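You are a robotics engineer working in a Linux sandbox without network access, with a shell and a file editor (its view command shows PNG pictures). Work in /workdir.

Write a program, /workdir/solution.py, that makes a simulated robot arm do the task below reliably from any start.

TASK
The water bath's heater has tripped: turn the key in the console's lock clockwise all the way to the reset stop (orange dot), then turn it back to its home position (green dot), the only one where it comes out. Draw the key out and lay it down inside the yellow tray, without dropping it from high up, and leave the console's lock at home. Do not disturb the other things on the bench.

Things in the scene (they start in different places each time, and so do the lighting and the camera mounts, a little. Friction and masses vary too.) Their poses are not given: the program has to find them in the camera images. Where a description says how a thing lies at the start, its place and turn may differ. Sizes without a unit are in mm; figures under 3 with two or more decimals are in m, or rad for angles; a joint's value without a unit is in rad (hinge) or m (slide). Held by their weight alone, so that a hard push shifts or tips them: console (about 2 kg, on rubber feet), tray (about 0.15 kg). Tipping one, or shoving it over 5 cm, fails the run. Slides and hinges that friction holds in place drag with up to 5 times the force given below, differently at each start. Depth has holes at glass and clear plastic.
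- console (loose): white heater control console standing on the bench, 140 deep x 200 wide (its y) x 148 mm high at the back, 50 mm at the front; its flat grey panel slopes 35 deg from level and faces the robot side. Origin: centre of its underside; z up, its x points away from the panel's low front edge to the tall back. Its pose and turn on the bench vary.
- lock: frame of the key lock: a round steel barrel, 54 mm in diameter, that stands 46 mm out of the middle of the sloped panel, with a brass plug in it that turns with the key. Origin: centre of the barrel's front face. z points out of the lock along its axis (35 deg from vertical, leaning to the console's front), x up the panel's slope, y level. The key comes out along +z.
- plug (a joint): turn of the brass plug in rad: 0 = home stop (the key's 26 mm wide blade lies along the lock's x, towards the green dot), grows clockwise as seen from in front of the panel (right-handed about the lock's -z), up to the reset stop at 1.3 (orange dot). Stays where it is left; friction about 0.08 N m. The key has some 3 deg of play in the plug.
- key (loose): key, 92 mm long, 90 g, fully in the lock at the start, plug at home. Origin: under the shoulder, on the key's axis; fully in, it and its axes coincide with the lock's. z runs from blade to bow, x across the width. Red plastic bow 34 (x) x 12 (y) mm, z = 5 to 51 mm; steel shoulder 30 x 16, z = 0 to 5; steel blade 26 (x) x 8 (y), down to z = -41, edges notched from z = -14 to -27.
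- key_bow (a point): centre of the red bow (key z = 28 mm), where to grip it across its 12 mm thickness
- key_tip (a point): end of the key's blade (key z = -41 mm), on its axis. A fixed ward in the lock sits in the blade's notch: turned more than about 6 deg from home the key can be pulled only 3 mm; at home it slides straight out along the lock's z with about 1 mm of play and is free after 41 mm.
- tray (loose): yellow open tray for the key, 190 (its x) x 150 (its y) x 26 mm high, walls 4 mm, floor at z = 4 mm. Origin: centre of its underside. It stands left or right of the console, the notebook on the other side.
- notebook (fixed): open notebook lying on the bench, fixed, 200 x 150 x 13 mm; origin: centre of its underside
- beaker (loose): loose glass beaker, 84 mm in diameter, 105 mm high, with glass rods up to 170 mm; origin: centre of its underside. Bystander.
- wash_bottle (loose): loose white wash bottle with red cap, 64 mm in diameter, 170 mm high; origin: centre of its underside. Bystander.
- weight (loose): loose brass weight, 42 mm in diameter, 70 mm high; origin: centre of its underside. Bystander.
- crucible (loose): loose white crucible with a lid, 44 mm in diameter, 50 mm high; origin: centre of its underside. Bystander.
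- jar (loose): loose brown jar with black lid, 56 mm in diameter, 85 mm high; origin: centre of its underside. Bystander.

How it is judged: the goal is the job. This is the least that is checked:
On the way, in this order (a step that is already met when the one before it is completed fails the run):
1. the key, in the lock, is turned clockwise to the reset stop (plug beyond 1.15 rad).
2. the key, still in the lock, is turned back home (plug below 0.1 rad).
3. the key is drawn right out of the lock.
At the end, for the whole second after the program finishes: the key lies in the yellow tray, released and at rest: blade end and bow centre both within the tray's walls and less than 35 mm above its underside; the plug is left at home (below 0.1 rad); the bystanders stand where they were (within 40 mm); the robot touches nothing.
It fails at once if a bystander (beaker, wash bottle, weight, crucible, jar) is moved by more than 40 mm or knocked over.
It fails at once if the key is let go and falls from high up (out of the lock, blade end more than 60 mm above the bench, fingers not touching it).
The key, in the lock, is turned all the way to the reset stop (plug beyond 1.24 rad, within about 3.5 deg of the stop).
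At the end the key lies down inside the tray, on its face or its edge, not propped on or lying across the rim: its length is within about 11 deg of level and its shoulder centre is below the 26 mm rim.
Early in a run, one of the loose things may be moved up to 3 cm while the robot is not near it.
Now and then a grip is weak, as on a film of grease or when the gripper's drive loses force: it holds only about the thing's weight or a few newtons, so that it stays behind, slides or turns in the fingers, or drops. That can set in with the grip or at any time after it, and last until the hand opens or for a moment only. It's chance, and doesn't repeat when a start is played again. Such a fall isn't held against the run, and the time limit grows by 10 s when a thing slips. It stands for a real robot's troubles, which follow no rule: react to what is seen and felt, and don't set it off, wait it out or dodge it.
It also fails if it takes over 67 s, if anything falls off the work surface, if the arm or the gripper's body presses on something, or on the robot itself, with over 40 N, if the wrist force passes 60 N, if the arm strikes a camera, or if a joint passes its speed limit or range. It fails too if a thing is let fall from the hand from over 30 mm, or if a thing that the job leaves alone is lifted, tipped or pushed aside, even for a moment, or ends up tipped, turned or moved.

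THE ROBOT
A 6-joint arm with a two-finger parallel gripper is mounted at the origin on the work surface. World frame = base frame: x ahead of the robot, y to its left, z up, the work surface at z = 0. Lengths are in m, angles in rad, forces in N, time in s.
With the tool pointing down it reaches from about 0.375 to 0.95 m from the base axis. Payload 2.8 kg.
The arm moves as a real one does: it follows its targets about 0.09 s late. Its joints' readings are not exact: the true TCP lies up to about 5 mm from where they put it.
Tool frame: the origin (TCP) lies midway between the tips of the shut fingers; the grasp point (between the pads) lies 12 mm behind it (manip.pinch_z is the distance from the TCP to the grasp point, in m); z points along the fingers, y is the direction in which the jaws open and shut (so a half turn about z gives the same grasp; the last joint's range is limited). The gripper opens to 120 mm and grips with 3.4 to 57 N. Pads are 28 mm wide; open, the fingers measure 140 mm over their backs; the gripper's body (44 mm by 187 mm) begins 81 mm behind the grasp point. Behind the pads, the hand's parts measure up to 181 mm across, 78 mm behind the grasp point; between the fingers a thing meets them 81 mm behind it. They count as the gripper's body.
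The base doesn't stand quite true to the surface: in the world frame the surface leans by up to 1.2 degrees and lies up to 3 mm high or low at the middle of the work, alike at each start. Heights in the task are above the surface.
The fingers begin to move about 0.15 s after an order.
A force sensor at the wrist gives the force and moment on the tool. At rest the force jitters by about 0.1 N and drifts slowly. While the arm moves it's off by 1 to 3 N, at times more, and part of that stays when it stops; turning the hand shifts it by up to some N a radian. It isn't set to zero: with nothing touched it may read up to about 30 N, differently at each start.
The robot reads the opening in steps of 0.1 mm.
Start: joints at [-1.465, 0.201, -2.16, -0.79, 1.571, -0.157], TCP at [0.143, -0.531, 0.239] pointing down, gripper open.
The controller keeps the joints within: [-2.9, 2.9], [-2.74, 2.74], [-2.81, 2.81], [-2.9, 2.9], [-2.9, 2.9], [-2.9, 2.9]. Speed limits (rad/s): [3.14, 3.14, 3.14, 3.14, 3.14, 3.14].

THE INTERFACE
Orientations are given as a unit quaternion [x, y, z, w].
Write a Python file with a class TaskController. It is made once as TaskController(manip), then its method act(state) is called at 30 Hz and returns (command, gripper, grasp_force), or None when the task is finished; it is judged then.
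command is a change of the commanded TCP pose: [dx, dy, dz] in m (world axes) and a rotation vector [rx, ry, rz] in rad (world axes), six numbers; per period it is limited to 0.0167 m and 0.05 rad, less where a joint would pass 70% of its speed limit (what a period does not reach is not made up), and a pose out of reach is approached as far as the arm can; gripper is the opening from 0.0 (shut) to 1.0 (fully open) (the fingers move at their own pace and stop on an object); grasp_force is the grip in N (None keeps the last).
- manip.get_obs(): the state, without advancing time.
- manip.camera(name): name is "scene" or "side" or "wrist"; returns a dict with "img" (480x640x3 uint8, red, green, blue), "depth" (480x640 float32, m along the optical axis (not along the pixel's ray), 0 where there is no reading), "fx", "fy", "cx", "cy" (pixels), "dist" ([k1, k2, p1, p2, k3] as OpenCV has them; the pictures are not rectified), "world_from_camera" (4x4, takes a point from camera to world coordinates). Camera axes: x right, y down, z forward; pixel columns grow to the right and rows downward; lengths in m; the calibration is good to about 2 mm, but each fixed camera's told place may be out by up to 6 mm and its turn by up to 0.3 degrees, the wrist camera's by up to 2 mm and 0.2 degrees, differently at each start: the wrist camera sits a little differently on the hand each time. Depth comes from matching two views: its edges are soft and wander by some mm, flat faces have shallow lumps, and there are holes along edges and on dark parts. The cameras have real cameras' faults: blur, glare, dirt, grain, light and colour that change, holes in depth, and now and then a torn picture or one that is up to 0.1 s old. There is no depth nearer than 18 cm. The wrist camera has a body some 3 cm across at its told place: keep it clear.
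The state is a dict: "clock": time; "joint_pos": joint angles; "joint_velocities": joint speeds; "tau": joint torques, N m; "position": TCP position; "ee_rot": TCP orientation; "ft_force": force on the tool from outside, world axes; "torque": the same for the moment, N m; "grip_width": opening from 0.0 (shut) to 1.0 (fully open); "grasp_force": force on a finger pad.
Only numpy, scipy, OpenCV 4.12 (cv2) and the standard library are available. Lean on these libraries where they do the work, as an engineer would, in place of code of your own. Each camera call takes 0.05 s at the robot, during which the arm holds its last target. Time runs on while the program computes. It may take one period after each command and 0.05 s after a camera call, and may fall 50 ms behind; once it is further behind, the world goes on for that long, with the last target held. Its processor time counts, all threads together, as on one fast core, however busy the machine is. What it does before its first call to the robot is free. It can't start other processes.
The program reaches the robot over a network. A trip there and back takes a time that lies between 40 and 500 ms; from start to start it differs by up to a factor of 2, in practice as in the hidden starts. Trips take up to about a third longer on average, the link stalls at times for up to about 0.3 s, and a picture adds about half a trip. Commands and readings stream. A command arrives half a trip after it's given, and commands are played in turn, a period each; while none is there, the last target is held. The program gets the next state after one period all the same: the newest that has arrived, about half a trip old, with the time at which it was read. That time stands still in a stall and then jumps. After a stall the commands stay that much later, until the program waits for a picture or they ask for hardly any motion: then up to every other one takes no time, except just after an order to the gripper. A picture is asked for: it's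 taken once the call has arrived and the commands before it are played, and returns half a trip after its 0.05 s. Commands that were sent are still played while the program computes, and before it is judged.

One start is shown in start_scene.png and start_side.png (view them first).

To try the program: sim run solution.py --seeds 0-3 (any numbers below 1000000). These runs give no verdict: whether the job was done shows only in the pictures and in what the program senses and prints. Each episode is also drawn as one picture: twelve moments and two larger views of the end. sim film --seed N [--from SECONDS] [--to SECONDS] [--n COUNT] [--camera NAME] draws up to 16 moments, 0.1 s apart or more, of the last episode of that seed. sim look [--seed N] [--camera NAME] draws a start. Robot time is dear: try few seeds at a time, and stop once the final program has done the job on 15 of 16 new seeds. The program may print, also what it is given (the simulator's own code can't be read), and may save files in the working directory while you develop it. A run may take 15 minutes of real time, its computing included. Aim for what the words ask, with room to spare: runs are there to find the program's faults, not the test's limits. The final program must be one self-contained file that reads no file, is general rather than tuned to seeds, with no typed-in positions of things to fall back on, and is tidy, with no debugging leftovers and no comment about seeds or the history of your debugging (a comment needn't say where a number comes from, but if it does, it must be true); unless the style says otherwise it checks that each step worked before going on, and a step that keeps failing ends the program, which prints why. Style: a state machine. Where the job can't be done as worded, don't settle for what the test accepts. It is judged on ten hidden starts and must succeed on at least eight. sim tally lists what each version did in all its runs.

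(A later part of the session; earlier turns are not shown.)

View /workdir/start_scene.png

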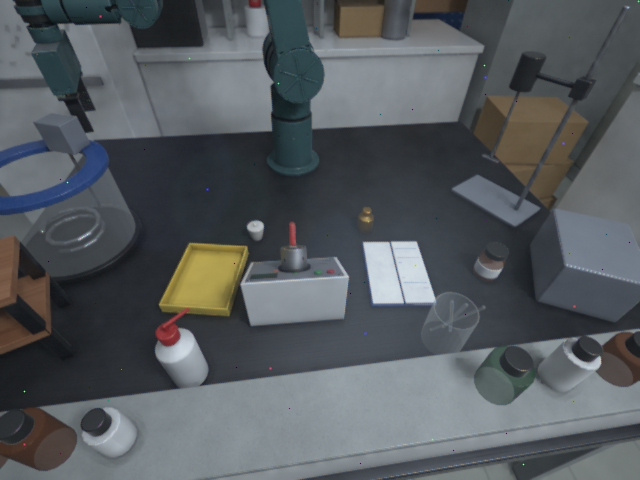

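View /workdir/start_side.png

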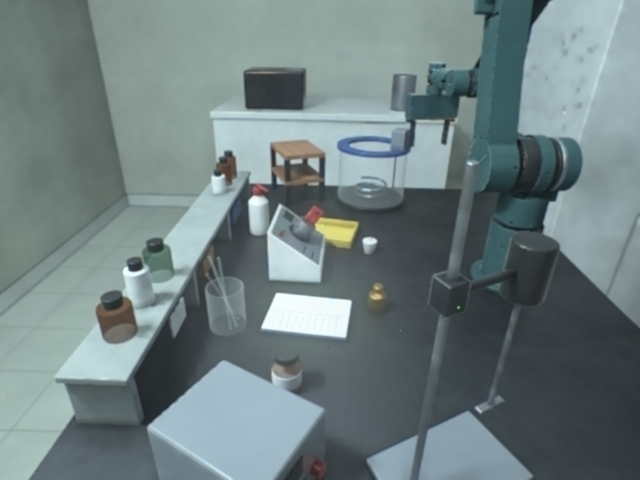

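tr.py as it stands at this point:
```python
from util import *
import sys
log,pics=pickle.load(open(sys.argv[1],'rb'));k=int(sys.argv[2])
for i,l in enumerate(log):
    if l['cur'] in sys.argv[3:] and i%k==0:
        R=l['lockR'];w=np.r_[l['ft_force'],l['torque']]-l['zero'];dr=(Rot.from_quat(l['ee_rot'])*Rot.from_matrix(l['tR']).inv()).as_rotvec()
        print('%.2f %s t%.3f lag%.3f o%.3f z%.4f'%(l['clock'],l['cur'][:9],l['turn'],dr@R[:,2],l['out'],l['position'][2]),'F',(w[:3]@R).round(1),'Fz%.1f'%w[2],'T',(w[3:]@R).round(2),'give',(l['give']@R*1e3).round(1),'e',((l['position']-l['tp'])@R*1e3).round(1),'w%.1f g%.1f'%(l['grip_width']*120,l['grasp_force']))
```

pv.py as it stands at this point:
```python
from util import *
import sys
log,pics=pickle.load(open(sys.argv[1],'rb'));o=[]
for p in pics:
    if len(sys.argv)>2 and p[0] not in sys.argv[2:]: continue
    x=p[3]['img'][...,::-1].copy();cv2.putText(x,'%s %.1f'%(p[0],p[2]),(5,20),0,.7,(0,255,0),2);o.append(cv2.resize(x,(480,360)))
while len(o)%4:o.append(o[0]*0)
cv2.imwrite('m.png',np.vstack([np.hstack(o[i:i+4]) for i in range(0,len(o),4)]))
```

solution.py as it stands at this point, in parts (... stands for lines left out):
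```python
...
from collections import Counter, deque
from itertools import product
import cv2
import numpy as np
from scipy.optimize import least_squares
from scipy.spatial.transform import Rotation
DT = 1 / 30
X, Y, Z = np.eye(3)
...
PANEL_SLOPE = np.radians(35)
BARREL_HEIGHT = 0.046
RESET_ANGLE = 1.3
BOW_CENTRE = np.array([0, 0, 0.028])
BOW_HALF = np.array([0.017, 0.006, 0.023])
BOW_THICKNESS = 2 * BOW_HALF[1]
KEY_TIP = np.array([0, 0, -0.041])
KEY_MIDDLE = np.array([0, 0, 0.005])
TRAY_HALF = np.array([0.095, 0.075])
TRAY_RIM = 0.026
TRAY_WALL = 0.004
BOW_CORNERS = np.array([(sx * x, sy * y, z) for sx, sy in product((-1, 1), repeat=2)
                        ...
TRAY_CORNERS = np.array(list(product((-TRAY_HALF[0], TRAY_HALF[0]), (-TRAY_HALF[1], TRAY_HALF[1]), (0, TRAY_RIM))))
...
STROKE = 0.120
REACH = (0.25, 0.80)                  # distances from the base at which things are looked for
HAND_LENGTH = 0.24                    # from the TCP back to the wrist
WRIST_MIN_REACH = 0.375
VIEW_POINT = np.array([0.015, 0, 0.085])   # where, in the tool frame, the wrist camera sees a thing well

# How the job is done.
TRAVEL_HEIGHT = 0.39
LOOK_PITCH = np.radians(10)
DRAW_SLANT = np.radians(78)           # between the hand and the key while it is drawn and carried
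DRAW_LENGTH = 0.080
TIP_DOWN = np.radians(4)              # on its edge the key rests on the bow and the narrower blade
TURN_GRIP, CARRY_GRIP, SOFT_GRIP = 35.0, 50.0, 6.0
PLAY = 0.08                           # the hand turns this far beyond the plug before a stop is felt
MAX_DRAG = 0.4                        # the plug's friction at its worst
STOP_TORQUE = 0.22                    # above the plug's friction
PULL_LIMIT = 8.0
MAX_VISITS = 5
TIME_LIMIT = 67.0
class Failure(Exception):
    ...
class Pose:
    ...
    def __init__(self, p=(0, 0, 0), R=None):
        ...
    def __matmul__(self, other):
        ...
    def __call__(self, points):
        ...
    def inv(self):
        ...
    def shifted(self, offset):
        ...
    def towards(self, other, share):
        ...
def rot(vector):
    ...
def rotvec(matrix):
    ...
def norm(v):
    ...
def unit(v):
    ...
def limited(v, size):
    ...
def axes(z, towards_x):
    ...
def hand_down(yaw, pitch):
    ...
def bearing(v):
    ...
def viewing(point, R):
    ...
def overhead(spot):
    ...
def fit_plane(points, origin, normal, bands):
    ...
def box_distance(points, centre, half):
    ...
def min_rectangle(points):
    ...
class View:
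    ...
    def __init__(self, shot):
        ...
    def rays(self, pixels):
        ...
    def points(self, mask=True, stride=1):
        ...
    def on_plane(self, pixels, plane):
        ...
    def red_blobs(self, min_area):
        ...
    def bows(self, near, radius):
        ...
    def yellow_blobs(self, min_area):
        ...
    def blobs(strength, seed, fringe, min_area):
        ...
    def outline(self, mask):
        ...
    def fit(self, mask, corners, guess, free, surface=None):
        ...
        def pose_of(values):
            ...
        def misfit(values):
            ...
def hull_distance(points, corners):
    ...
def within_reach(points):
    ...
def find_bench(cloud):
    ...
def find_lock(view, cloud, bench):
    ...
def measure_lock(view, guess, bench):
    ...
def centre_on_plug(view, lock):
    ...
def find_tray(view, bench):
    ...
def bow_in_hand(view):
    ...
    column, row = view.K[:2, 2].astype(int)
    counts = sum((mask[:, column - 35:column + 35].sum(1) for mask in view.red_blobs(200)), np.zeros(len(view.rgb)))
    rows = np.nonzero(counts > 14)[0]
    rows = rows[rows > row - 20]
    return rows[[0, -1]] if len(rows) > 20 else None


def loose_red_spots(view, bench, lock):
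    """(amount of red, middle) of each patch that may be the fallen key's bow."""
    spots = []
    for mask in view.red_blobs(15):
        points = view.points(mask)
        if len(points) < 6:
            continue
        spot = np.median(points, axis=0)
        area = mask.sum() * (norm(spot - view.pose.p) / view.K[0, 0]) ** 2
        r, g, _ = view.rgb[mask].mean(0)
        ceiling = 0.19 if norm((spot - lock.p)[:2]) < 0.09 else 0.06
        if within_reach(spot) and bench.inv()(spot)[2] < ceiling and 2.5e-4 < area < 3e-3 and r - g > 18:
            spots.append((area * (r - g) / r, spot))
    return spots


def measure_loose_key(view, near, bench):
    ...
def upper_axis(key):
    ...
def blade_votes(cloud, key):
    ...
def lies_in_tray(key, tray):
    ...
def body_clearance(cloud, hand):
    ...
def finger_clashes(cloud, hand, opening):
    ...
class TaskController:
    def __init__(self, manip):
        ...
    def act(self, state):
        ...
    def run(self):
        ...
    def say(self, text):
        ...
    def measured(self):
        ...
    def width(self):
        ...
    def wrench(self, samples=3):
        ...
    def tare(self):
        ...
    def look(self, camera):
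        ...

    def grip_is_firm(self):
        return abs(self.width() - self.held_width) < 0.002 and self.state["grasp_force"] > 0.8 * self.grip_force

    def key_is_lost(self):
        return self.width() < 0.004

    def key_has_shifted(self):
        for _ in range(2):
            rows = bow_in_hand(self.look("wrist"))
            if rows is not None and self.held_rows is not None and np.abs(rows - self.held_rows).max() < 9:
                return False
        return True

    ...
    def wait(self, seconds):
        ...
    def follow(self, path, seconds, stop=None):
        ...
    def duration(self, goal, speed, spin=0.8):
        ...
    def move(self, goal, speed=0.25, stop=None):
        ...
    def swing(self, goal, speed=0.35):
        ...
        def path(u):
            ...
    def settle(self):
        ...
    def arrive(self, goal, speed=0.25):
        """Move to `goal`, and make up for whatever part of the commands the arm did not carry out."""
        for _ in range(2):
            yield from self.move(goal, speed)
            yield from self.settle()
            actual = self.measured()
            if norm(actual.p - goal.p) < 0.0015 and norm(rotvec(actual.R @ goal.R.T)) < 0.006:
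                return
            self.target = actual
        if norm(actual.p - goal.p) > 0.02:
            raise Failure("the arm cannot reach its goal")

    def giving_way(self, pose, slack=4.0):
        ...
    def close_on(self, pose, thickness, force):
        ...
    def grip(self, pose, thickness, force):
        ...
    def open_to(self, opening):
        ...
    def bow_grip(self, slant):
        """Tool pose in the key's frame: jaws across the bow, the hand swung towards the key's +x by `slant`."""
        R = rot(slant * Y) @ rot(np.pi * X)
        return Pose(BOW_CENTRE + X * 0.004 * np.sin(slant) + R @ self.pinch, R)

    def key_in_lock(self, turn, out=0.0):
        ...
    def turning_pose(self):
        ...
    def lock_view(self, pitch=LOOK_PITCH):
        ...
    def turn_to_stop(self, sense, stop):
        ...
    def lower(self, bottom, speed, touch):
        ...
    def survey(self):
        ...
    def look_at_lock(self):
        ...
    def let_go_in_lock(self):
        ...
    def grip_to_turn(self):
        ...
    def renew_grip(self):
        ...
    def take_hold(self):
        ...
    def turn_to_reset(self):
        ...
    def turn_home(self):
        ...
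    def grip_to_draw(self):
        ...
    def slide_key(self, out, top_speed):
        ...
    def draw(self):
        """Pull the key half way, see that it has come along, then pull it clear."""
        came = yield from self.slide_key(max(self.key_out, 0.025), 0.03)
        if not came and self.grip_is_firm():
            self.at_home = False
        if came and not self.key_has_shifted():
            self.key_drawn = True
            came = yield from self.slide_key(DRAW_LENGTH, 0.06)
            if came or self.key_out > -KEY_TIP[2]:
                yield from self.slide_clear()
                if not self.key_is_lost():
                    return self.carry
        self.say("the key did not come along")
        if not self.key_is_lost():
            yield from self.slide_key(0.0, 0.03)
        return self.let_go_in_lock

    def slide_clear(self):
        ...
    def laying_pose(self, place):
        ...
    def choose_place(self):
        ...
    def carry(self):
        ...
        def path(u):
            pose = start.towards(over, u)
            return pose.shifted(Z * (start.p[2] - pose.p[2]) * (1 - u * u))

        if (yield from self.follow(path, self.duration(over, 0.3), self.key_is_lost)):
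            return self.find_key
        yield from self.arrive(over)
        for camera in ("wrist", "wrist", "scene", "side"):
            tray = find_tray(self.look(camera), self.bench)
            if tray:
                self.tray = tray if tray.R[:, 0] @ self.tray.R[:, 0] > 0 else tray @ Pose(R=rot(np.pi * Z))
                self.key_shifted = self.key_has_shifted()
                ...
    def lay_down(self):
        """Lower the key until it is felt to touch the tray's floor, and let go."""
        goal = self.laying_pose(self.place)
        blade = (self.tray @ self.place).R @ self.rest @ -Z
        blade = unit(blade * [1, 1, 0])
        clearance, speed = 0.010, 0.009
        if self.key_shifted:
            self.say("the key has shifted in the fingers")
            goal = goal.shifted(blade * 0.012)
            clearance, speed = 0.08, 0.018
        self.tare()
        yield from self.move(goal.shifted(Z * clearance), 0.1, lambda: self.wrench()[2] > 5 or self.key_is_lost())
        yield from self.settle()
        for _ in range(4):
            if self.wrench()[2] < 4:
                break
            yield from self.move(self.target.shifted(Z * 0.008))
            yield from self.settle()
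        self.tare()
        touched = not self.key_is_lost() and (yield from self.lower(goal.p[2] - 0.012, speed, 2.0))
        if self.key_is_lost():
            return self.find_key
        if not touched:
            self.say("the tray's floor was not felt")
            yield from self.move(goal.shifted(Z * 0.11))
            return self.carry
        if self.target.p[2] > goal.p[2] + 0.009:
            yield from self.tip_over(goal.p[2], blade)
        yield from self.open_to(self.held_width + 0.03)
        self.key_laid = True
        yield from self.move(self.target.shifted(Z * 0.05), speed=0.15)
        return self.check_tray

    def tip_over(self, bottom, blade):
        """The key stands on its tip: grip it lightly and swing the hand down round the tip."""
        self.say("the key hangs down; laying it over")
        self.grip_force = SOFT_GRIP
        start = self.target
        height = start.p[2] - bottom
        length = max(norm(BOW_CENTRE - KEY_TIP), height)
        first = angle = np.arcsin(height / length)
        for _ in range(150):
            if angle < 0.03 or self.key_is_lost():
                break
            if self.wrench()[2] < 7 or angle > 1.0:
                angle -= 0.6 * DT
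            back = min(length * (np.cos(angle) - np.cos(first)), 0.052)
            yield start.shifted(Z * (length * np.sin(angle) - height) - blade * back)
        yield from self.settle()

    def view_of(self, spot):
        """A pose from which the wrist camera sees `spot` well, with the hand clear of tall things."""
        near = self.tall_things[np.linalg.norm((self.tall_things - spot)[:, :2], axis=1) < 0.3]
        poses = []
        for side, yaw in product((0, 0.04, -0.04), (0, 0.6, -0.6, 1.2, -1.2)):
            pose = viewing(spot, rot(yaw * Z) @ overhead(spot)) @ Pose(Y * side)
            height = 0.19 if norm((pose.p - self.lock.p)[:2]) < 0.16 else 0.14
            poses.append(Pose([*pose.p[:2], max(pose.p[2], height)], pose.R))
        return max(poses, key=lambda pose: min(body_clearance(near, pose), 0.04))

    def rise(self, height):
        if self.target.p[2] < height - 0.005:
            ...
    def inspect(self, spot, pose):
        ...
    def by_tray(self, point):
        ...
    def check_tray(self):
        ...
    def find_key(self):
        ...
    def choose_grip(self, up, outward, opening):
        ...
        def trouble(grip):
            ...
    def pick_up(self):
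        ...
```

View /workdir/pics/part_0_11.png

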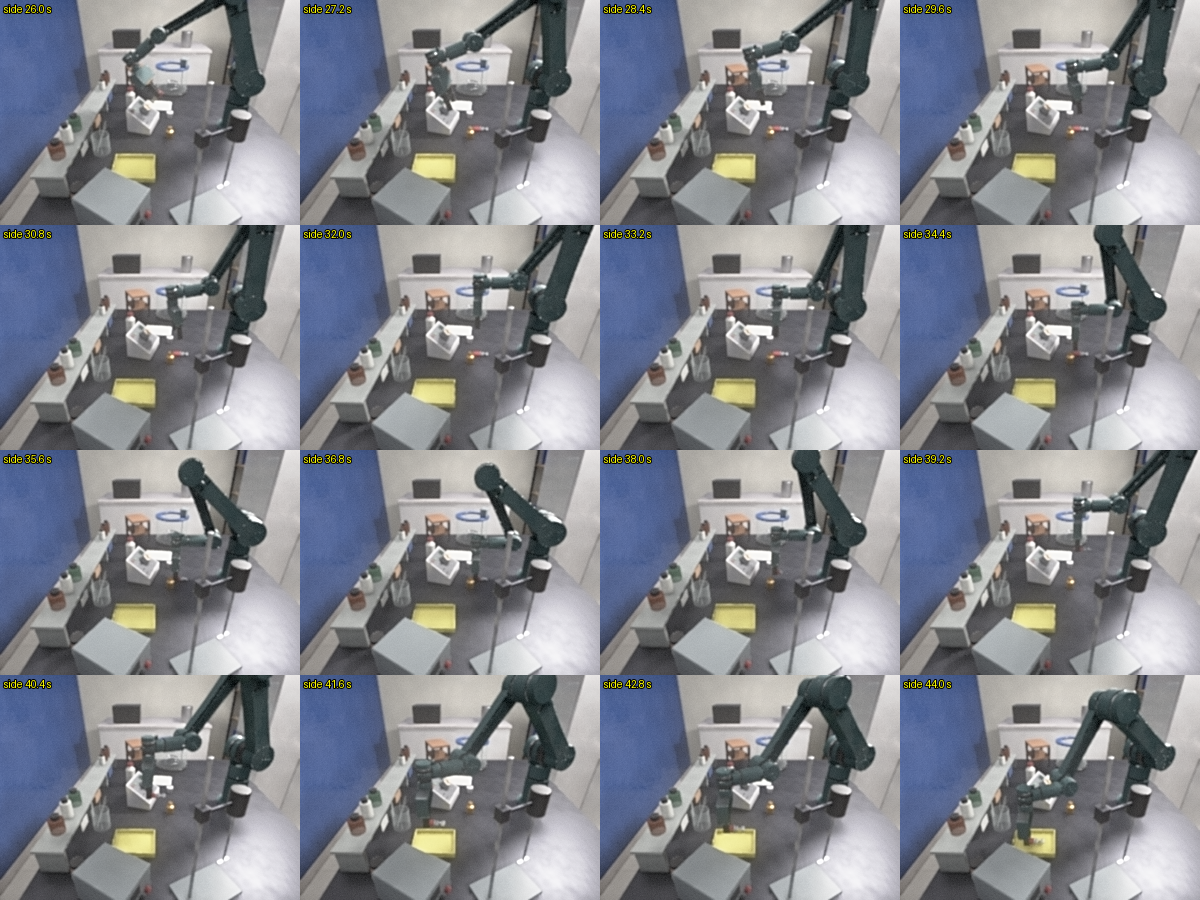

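```bash
cd /workdir; for a in "12 0" "13 35"; do set -- $a; cat > inj_$1.txt <<E

DRAW_SLANT=np.radians($2)
_B2=TaskController
class TaskController(_B2):
    def carry(s):
        if s.visits['carry']==1: s.hand_on_key=s.bow_grip(np.radians(78)); s.held_rows=np.array([258,390])
        return (yield from super().carry())
E
cat solution.py devtail.py inj_$1.txt > dev_$1.py; sim run dev_$1.py --seeds $1 | grep -v "   lock"; done
```

```text
seed 12: ran (46.14 s, 0.06 s of it while the program computed)
  peaks (forces smoothed over 0.04 s; joint_speed as a share of its limit): {'wrist_N': 12.34, 'joint_speed': 0.39}
  printed:
    LOG data/run_fdb01a.pkl
      0.0 s  survey
      4.4 s  look_at_lock
      6.0 s  grip_to_turn
      9.1 s  turn_to_reset
     12.7 s  turn_home
     17.0 s  grip_to_draw
     19.3 s  draw
     22.7 s  carry
     25.5 s  lay_down
       place [0. 0. 0.] [0. 0. 0.] q [ 0.57  0.61 -2.14 -1.29  1.49  0.54]
     25.5 s  the key has shifted in the fingers
     28.4 s  the key hangs down; laying it over
     34.6 s  check_tray
     37.0 s  find_key
     37.8 s  find_key
     39.9 s  find_key
     41.1 s  find_key
     42.5 s  find_key
     44.4 s  giving up: find_key keeps failing
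seed 12 drawn, picture: /workdir/pics/film_15_12.png
1 run
seed 13: ran (35.64 s)
  peaks (forces smoothed over 0.04 s; joint_speed as a share of its limit): {'wrist_N': 10.13, 'joint_speed': 0.55}
  printed:
    LOG data/run_08ac77.pkl
      0.0 s  survey
      4.4 s  look_at_lock
      6.2 s  grip_to_turn
      9.3 s  turn_to_reset
     13.0 s  turn_home
     17.5 s  grip_to_draw
     21.0 s  draw
     24.7 s  carry
     27.7 s  lay_down
       place [0. 0. 0.] [0. 0. 0.] q [ 0.41  0.59 -2.19 -1.33  1.53  0.22]
     27.7 s  the key has shifted in the fingers
     31.0 s  the key hangs down; laying it over
     33.3 s  check_tray
     34.3 s  done: the lock is reset and at home, and the key lies in the tray
       key in tray [ 0.005 -0.001  0.021] tilt -0.8 [1. 0. 0.]
seed 13 drawn, picture: /workdir/pics/film_16_13.png
1 run
```

```bash
cd /workdir; python3 tr.py data/run_fdb01a.pkl 4 lay_down | tail -56| head -30| cut -c1-170; python3 pv.py data/run_fdb01a.pkl carry check_tray
```

View /workdir/m.png

View /workdir/pics/film_15_12.png

```text
27.19 lay_down t-0.008 lag0.000 o0.080 z0.0772 F [-0.6  0.5  0.4] Fz-0.0 T [-0.04 -0.01  0.03] give [0. 0. 0.] e [1.4 0.2 2.5] w11.8 g50.0
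27.32 lay_down t-0.008 lag0.000 o0.080 z0.0748 F [-0.2  0.3 -0.1] Fz-0.2 T [-0.02  0.02  0.03] give [0. 0. 0.] e [1.4 0.2 2.5] w11.8 g50.0
27.46 lay_down t-0.008 lag0.000 o0.080 z0.0724 F [-0.7  0.6  0. ] Fz-0.4 T [ 0.   -0.01  0.01] give [0. 0. 0.] e [1.4 0.2 2.5] w11.8 g50.0
27.59 lay_down t-0.008 lag0.000 o0.080 z0.0700 F [-1.   0.2  0.4] Fz-0.2 T [ 0.   -0.01  0.02] give [0. 0. 0.] e [1.4 0.2 2.5] w11.8 g50.0
27.73 lay_down t-0.008 lag0.000 o0.080 z0.0676 F [-0.8  0.3  0.2] Fz-0.3 T [-0.   -0.01  0.02] give [0. 0. 0.] e [1.4 0.2 2.5] w11.8 g50.0
27.85 lay_down t-0.008 lag0.000 o0.080 z0.0653 F [-0.7  0.6  0.1] Fz-0.3 T [-0.02 -0.    0.02] give [0. 0. 0.] e [1.5 0.2 2.6] w11.8 g50.0
27.95 lay_down t-0.008 lag0.000 o0.080 z0.0635 F [-0.9 -0.   0.3] Fz-0.2 T [-0.   -0.01  0.04] give [0. 0. 0.] e [1.8 0.2 3.1] w11.8 g50.0
28.12 lay_down t-0.008 lag0.000 o0.080 z0.0608 F [-0.2  0.   0.2] Fz0.0 T [ 0.   -0.    0.02] give [0. 0. 0.] e [1.6 0.2 2.8] w11.8 g50.0
28.26 lay_down t-0.008 lag0.000 o0.080 z0.0583 F [-0.2  0.3  0.5] Fz0.3 T [ 0.   -0.01  0.02] give [0. 0. 0.] e [1.5 0.2 2.8] w11.8 g50.0
28.39 lay_down t-0.008 lag-0.001 o0.080 z0.0571 F [ 2.2 -0.7  5.8] Fz6.1 T [-0.18  0.16  0.12] give [0. 0. 0.] e [2.  1.2 0.5] w11.8 g50.0
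28.52 lay_down t-0.008 lag-0.002 o0.080 z0.0570 F [3.7 0.  5.2] Fz6.4 T [-0.05 -0.36  0.04] give [0. 0. 0.] e [4.4 1.9 0. ] w12.0 g6.0
28.66 lay_down t-0.008 lag-0.003 o0.080 z0.0570 F [ 3.3 -0.8  5. ] Fz6.0 T [-0.24 -0.12  0.13] give [0. 0. 0.] e [7.  2.3 0.9] w12.0 g6.0
28.79 lay_down t-0.008 lag-0.003 o0.080 z0.0570 F [ 3.3 -1.4  6.2] Fz7.0 T [-0.36  0.03  0.2 ] give [0. 0. 0.] e [12.2  3.1  2.9] w12.0 g6.0
28.93 lay_down t-0.008 lag-0.008 o0.080 z0.0562 F [ 7.5 -1.1 10.3] Fz12.8 T [-0.29 -0.58  0.15] give [0. 0. 0.] e [14.1  3.9  2. ] w12.1 g6.0
29.06 lay_down t-0.008 lag-0.009 o0.080 z0.0526 F [ 7.  -0.4 10.1] Fz12.3 T [ 0.   -0.49 -0.  ] give [0. 0. 0.] e [10.8  3.1 -0.1] w12.0 g6.0
29.08 lay_down t-0.008 lag-0.009 o0.080 z0.0525 F [ 6.7 -0.2  9.9] Fz11.9 T [-0.07 -0.49  0.03] give [0. 0. 0.] e [10.7  3.1 -0.1] w12.0 g6.0
29.08 lay_down t-0.008 lag-0.009 o0.080 z0.0525 F [ 6.7 -0.2  9.9] Fz11.9 T [-0.07 -0.49  0.03] give [0. 0. 0.] e [10.7  3.1 -0.1] w12.0 g6.0
29.45 lay_down t-0.008 lag-0.009 o0.080 z0.0525 F [ 6.4 -0.5 10. ] Fz11.9 T [-0.11 -0.4   0.07] give [0. 0. 0.] e [10.7  3.1 -0.1] w12.0 g6.0
29.59 lay_down t-0.008 lag-0.009 o0.080 z0.0525 F [ 6.5 -0.4 10. ] Fz11.9 T [-0.1  -0.39  0.07] give [0. 0. 0.] e [10.7  3.1 -0.1] w12.0 g6.0
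29.72 lay_down t-0.008 lag-0.009 o0.080 z0.0525 F [ 6.3 -0.5 10.1] Fz11.9 T [-0.11 -0.39  0.05] give [0. 0. 0.] e [10.7  3.1 -0.1] w12.0 g6.0
29.86 lay_down t-0.008 lag-0.009 o0.080 z0.0525 F [ 6.4 -0.4  9.9] Fz11.8 T [-0.12 -0.4   0.06] give [0. 0. 0.] e [10.7  3.1 -0.1] w12.0 g6.0
29.99 lay_down t-0.008 lag-0.009 o0.080 z0.0525 F [ 6.4 -0.5  9.9] Fz11.8 T [-0.12 -0.4   0.06] give [0. 0. 0.] e [10.7  3.1 -0.1] w12.0 g6.0
30.07 lay_down t-0.008 lag-0.009 o0.080 z0.0525 F [ 6.4 -0.5 10. ] Fz11.8 T [-0.12 -0.38  0.06] give [0. 0. 0.] e [10.7  3.1 -0.1] w12.0 g6.0
30.26 lay_down t-0.008 lag-0.009 o0.080 z0.0525 F [ 6.4 -0.5  9.9] Fz11.7 T [-0.12 -0.4   0.06] give [0. 0. 0.] e [10.7  3.1 -0.1] w12.0 g6.0
30.38 lay_down t-0.008 lag-0.009 o0.080 z0.0525 F [ 6.4 -0.5 10. ] Fz11.8 T [-0.11 -0.39  0.06] give [0. 0. 0.] e [10.7  3.1 -0.1] w12.0 g6.0
30.52 lay_down t-0.008 lag-0.009 o0.080 z0.0525 F [ 6.3 -0.5 10. ] Fz11.8 T [-0.1  -0.39  0.06] give [0. 0. 0.] e [10.7  3.1 -0.1] w12.0 g6.0
30.66 lay_down t-0.008 lag-0.009 o0.080 z0.0525 F [ 6.3 -0.4  9.9] Fz11.8 T [-0.1  -0.4   0.05] give [0. 0. 0.] e [10.7  3.1 -0.1] w12.0 g6.0
30.79 lay_down t-0.008 lag-0.009 o0.080 z0.0525 F [ 6.4 -0.7 10. ] Fz11.9 T [-0.1  -0.4   0.05] give [0. 0. 0.] e [10.7  3.1 -0.1] w12.0 g6.0
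30.93 lay_down t-0.008 lag-0.009 o0.080 z0.0525 F [ 6.4 -0.5 10. ] Fz11.9 T [-0.1  -0.4   0.06] give [0. 0. 0.] e [10.7  3.1 -0.1] w12.0 g6.0
31.06 lay_down t-0.008 lag-0.009 o0.080 z0.0525 F [ 6.4 -0.6 10.1] Fz11.9 T [-0.12 -0.38  0.06] give [0. 0. 0.] e [10.7  3.1 -0.1] w12.0 g6.0
```

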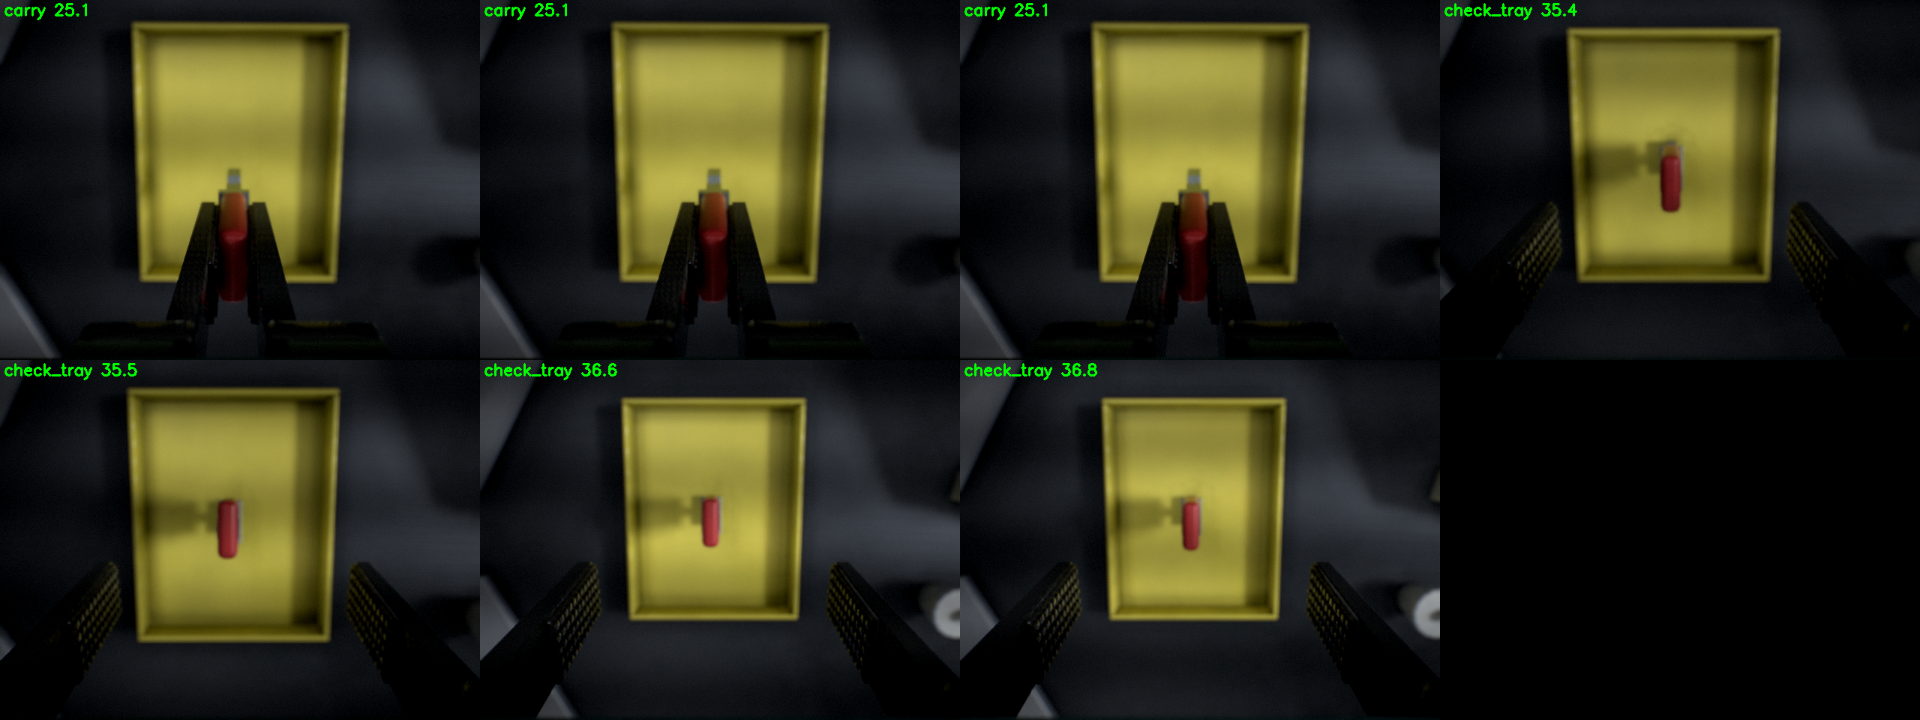

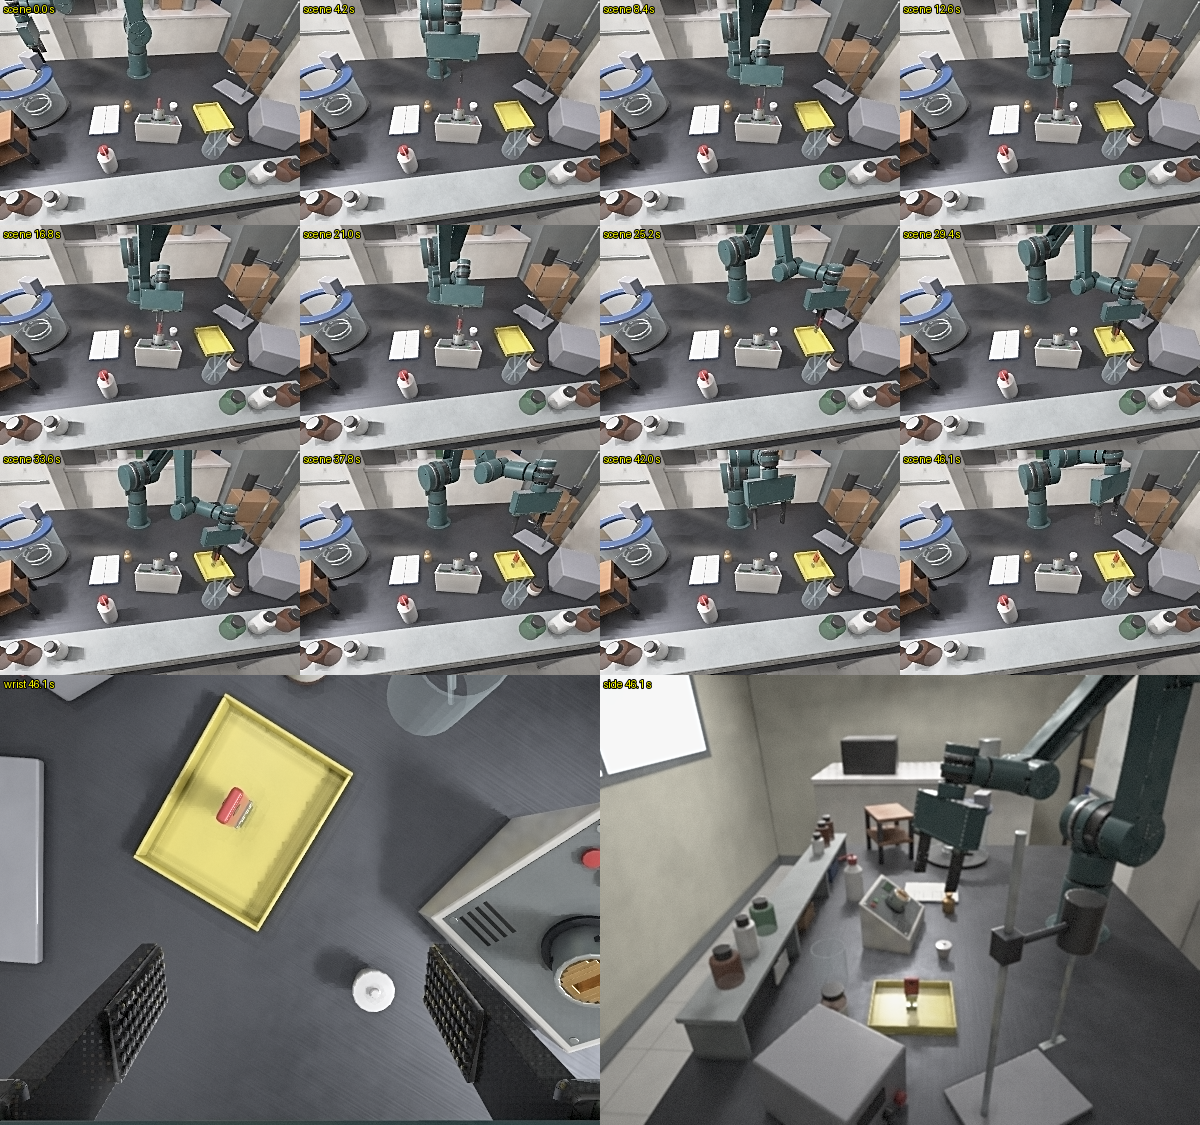

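```bash
cd /workdir; python3 - <<'E'
s=open('solution.py').read()
def rep(a,b):
    global s
    assert s.count(a)==1,a
    s=s.replace(a,b)
def between(a,b,new):
    global s
    i=s.index(a);j=s.index(b,i) if b else len(s)
    s=s[:i]+new+s[j:]
between("    def tip_over(","    def view_of",'''    def tip_over(self, bottom, blade):
        """The key rests on its tip: grip it lightly and swing the hand back and down round the tip."""
        self.say("the key hangs down; laying it over")
        self.grip_force = PIVOT_GRIP
        lying = BOW_HALF[0] + GRIP_OFFSET
        height = self.target.p[2] - bottom + lying
        length = norm(BOW_CENTRE - KEY_TIP)
        if height > 0.75 * length:
            # It may be standing upright: first draw the grip over the corner of the blade's flat end.
            length = height
            yield from self.move(self.target.shifted(-blade * 0.014 - Z * 0.001), speed=0.04)
        start = self.target
        first, last = np.arcsin(height / length), np.arcsin(lying / length)

        def path(u):
            # Once the key leans far enough its tip slides, and the hand need only go down.
            angle = first + u * (last - first)
            back = length * max(0.0, min(np.cos(angle), 0.68) - np.cos(first))
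            return start.shifted(Z * (length * np.sin(angle) - height) - blade * back)

        yield from self.follow(path, 0.4 + 1.5 * (first - last), lambda: self.wrench()[2] > 20)
        yield from self.settle()

''')
rep("TURN_GRIP, CARRY_GRIP, SOFT_GRIP = 35.0, 50.0, 6.0","GRIP_OFFSET = 0.004                   # of the slanted grip above the key's axis: keeps the finger tips off the floor\nTURN_GRIP, CARRY_GRIP, SOFT_GRIP, PIVOT_GRIP = 35.0, 50.0, 6.0, 4.0")
rep("X * 0.004 * np.sin(slant)","X * GRIP_OFFSET * np.sin(slant)")
rep("goal.shifted(blade * 0.012)","goal.shifted(blade * 0.02)")
rep("def loose_red_spots",'''def blade_shows(view, key):
    """Whether something other than the yellow tray is seen where this key's blade should end."""
    seen = view.pose.inv()(key(KEY_TIP + Z * 0.005 + upper_axis(key) * [0.013, 0.004, 0]))
    column, row = (view.K @ seen / seen[2])[:2].astype(int)
    yellow = sum((mask[row:row + 6, column - 25:column + 25] for mask in view.yellow_blobs(400)), np.zeros(1))
    return yellow.size <= 1 or (yellow == 0).all(0).sum() > 10


def loose_red_spots''')
rep('''        for _ in range(2):
            rows = bow_in_hand(self.look("wrist"))
            if rows is not None and self.held_rows is not None and np.abs(rows - self.held_rows).max() < 9:
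                return False''','''        for _ in range(2):
            view = self.look("wrist")
            rows = bow_in_hand(view)
            same = rows is not None and self.held_rows is not None and np.abs(rows - self.held_rows).max() < 9
            if same and blade_shows(view, self.measured() @ self.hand_on_key.inv()):
                return False''')
open('solution.py','w').write(s)
E
cat > t7.py <<'E'
import pickle,sys,glob
from solution import *
class M: pinch_z=.0115
h=TaskController(M).bow_grip(np.radians(78))
for f in 'ee9374 5750a0 19578a 2a1290 fdb01a 08ac77'.split():
    log,pics=pickle.load(open(f'data/run_{f}.pkl','rb'))
    for p in pics:
        if p[0] in('draw','carry') and p[1]=='wrist':
            l=min(log,key=lambda l:abs(l['clock']-p[2]));T=Pose(l['position'],Rotation.from_quat(l['ee_rot']).as_matrix());v=View(p[3])
            k=T@h.inv();seen=v.pose.inv()(k(KEY_TIP+X*.013))
            print(f,p[0],bow_in_hand(v),blade_shows(v,k),(v.K@seen/seen[2])[:2].round())
E
python3 t7.py; for a in "12 0" "14 -8"; do set -- $a; sed "s/radians([0-9]*)$/radians($2)/" inj_12.txt > inj_x.txt; cat solution.py devtail.py inj_x.txt > dev_$1.py; sim run dev_$1.py --seeds $1 | grep -v "   lock"; done
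```

```text
ee9374 draw [257 390] True [314. 110.]
ee9374 carry [256 392] True [314. 112.]
ee9374 carry [256 392] True [314. 112.]
5750a0 draw [257 389] True [314. 111.]
5750a0 carry [258 391] True [314. 112.]
5750a0 carry [258 391] True [315. 112.]
19578a draw [262 395] True [315. 108.]
19578a carry [261 394] True [314. 112.]
19578a carry [261 394] True [314. 112.]
2a1290 draw [261 395] True [314. 110.]
2a1290 carry [256 387] True [314. 112.]
2a1290 carry [256 387] True [314. 112.]
fdb01a draw [256 402] True [314. 112.]
fdb01a carry [266 402] False [314. 112.]
fdb01a carry [267 403] False [315. 112.]
fdb01a carry [268 402] False [315. 113.]
08ac77 draw [250 404] True [318. 101.]
08ac77 carry [250 403] False [314. 112.]
08ac77 carry [250 403] False [314. 112.]
08ac77 carry [250 403] False [314. 112.]
seed 12: stopped at 65.90 s: the program stopped with an error, or used up its computing time (65.9 s, 0.06 s of it while the program computed)
  peaks (forces smoothed over 0.04 s; joint_speed as a share of its limit): {'wrist_N': 7.47, 'joint_speed': 0.69}
  printed:
    Traceback (most recent call last):
      File "/workdir/dev_12.py", line 1107, in act
        if r is None or st['clock']>66: pickle.dump((s.log,s.pics),open(s.name,'wb'))
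                                        ~~~~~~~~~~~^^^^^^^^^^^^^^^^^^^^^^^^^^^^^^^^^^
    OSError: [Errno 27] File too large
    LOG data/run_5957d1.pkl
      0.0 s  survey
      4.4 s  look_at_lock
      6.1 s  grip_to_turn
      9.1 s  turn_to_reset
     12.8 s  turn_home
     17.0 s  grip_to_draw
     19.4 s  draw
     21.2 s  the key did not come along
     23.0 s  let_go_in_lock
     23.6 s  look_at_lock
     25.8 s  grip_to_draw
     29.9 s  draw
     31.9 s  the key did not come along
     33.8 s  let_go_in_lock
     34.6 s  look_at_lock
     37.1 s  grip_to_draw
     40.4 s  draw
     42.2 s  the key did not come along
     44.0 s  let_go_in_lock
     44.7 s  look_at_lock
     47.0 s  grip_to_draw
     50.2 s  draw
     52.2 s  the key did not come along
     54.0 s  let_go_in_lock
     54.7 s  look_at_lock
     57.6 s  grip_to_draw
     61.4 s  draw
     63.4 s  the key did not come along
     65.2 s  let_go_in_lock
     65.9 s  giving up: look_at_lock keeps failing
seed 12 drawn, picture: /workdir/pics/film_17_12.png
1 run
seed 14: ran (73.88 s, 3.91 s of it while the program computed)
  peaks (forces smoothed over 0.04 s; joint_speed as a share of its limit): {'wrist_N': 11.22, 'joint_speed': 0.63}
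  printed:
    LOG data/run_7025f9.pkl
      0.0 s  survey
      4.4 s  look_at_lock
      6.1 s  grip_to_turn
      9.2 s  turn_to_reset
     10.8 s  the grip gave way
     10.8 s  renew_grip
     12.8 s  turn_to_reset
     15.7 s  turn_home
     20.3 s  grip_to_draw
     23.4 s  draw
     25.2 s  the key did not come along
     27.2 s  let_go_in_lock
     27.9 s  look_at_lock
     30.6 s  grip_to_draw
     34.6 s  draw
     36.6 s  the key did not come along
     38.5 s  let_go_in_lock
     39.2 s  look_at_lock
     41.8 s  grip_to_draw
     45.1 s  draw
     47.1 s  the key did not come along
     49.0 s  let_go_in_lock
     49.7 s  look_at_lock
     52.3 s  grip_to_draw
     56.3 s  the grip is poor
     57.6 s  draw
     57.8 s  the key did not come along
     57.9 s  let_go_in_lock
     58.6 s  look_at_lock
     61.2 s  grip_to_draw
     64.5 s  draw
     66.9 s  the key did not come along
     71.1 s  let_go_in_lock
     72.5 s  giving up: look_at_lock keeps failing
seed 14 drawn, picture: /workdir/pics/film_18_14.png
1 run
```

```bash
cd /workdir; python3 - <<'E'
s=open('solution.py').read()
def rep(a,b):
    global s
    assert s.count(a)==1,a
    s=s.replace(a,b)
rep("    def key_has_shifted(self):\n","    def key_has_shifted(self, over_tray=False):\n        \"\"\"Compare the key in the hand with the picture taken when it was gripped.\"\"\"\n")
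rep("if same and blade_shows(view, self.measured() @ self.hand_on_key.inv()):","if same and (not over_tray or blade_shows(view, self.measured() @ self.hand_on_key.inv())):")
rep("self.key_shifted = self.key_has_shifted()","self.key_shifted = self.key_has_shifted(over_tray=True)")
rep("        if came and not self.key_has_shifted():\n","        # If only the picture keeps objecting, pull on: the fingers will tell whether they hold the key.\n        if came and (self.visits[\"draw\"] > 2 or not self.key_has_shifted()):\n")
open('solution.py','w').write(s)
E
sed -i "s/if r is None or st\['clock'\]>66: pickle.dump((s.log,s.pics)/if r is None: pickle.dump((s.log,s.pics[:2]+s.pics[2:][-20:])/" devtail.py; rm data/run_5957d1.pkl data/run_7025f9.pkl
for a in "12 0" "14 -8"; do set -- $a; sed "s/radians([0-9]*)$/radians($2)/" inj_12.txt > inj_x.txt; cat solution.py devtail.py inj_x.txt > dev_$1.py; sim run dev_$1.py --seeds $1 | grep -v "   lock"; done; wc solution.py
```

```text
seed 12: ran (35.26 s, 0.07 s of it while the program computed)
  peaks (forces smoothed over 0.04 s; joint_speed as a share of its limit): {'wrist_N': 11.16, 'joint_speed': 0.39}
  printed:
    LOG data/run_6b0e56.pkl
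      0.0 s  survey
      4.4 s  look_at_lock
      6.0 s  grip_to_turn
      9.1 s  turn_to_reset
     12.7 s  turn_home
     17.0 s  grip_to_draw
     19.3 s  draw
     22.7 s  carry
     25.5 s  lay_down
       place [0. 0. 0.] [0. 0. 0.] q [ 0.57  0.61 -2.14 -1.29  1.49  0.54]
     25.5 s  the key has shifted in the fingers
     28.5 s  the key hangs down; laying it over
     32.8 s  check_tray
     33.9 s  done: the lock is reset and at home, and the key lies in the tray
       key in tray [-0.036  0.002  0.021] tilt 0.6 [1. 0. 0.]
seed 12 drawn, picture: /workdir/pics/film_19_12.png
1 run
seed 14: ran (53.52 s, 0.12 s of it while the program computed)
  peaks (forces smoothed over 0.04 s; joint_speed as a share of its limit): {'wrist_N': 19.99, 'joint_speed': 0.44}
  printed:
    LOG data/run_9e86a5.pkl
      0.0 s  survey
      4.3 s  look_at_lock
      6.0 s  grip_to_turn
      9.2 s  turn_to_reset
     12.9 s  turn_home
     17.7 s  grip_to_draw
     20.3 s  draw
     24.1 s  carry
     27.4 s  lay_down
       place [0. 0. 0.] [0. 0. 0.] q [ 0.51  0.6  -2.09 -1.21  1.47  0.74]
     27.4 s  the key has shifted in the fingers
     30.6 s  the key hangs down; laying it over
     34.9 s  check_tray
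     36.0 s  pick_up
       loose key [0.517 0.351 0.025] [-0.92  0.26  0.29] [1. 0. 0.]
     43.8 s  carry
     46.1 s  lay_down
       place [0. 0. 0.] [0.  0.  0.5] q [ 0.42  0.6  -1.99 -1.01  1.57  0.2 ]
     50.4 s  check_tray
     52.1 s  done: the lock is reset and at home, and the key lies in the tray
       key in tray [0.008 0.006 0.02 ] tilt 0.2 [1. 0. 0.]
seed 14 drawn, picture: /workdir/pics/film_20_14.png
1 run
 1086  5832 49520 solution.py
```

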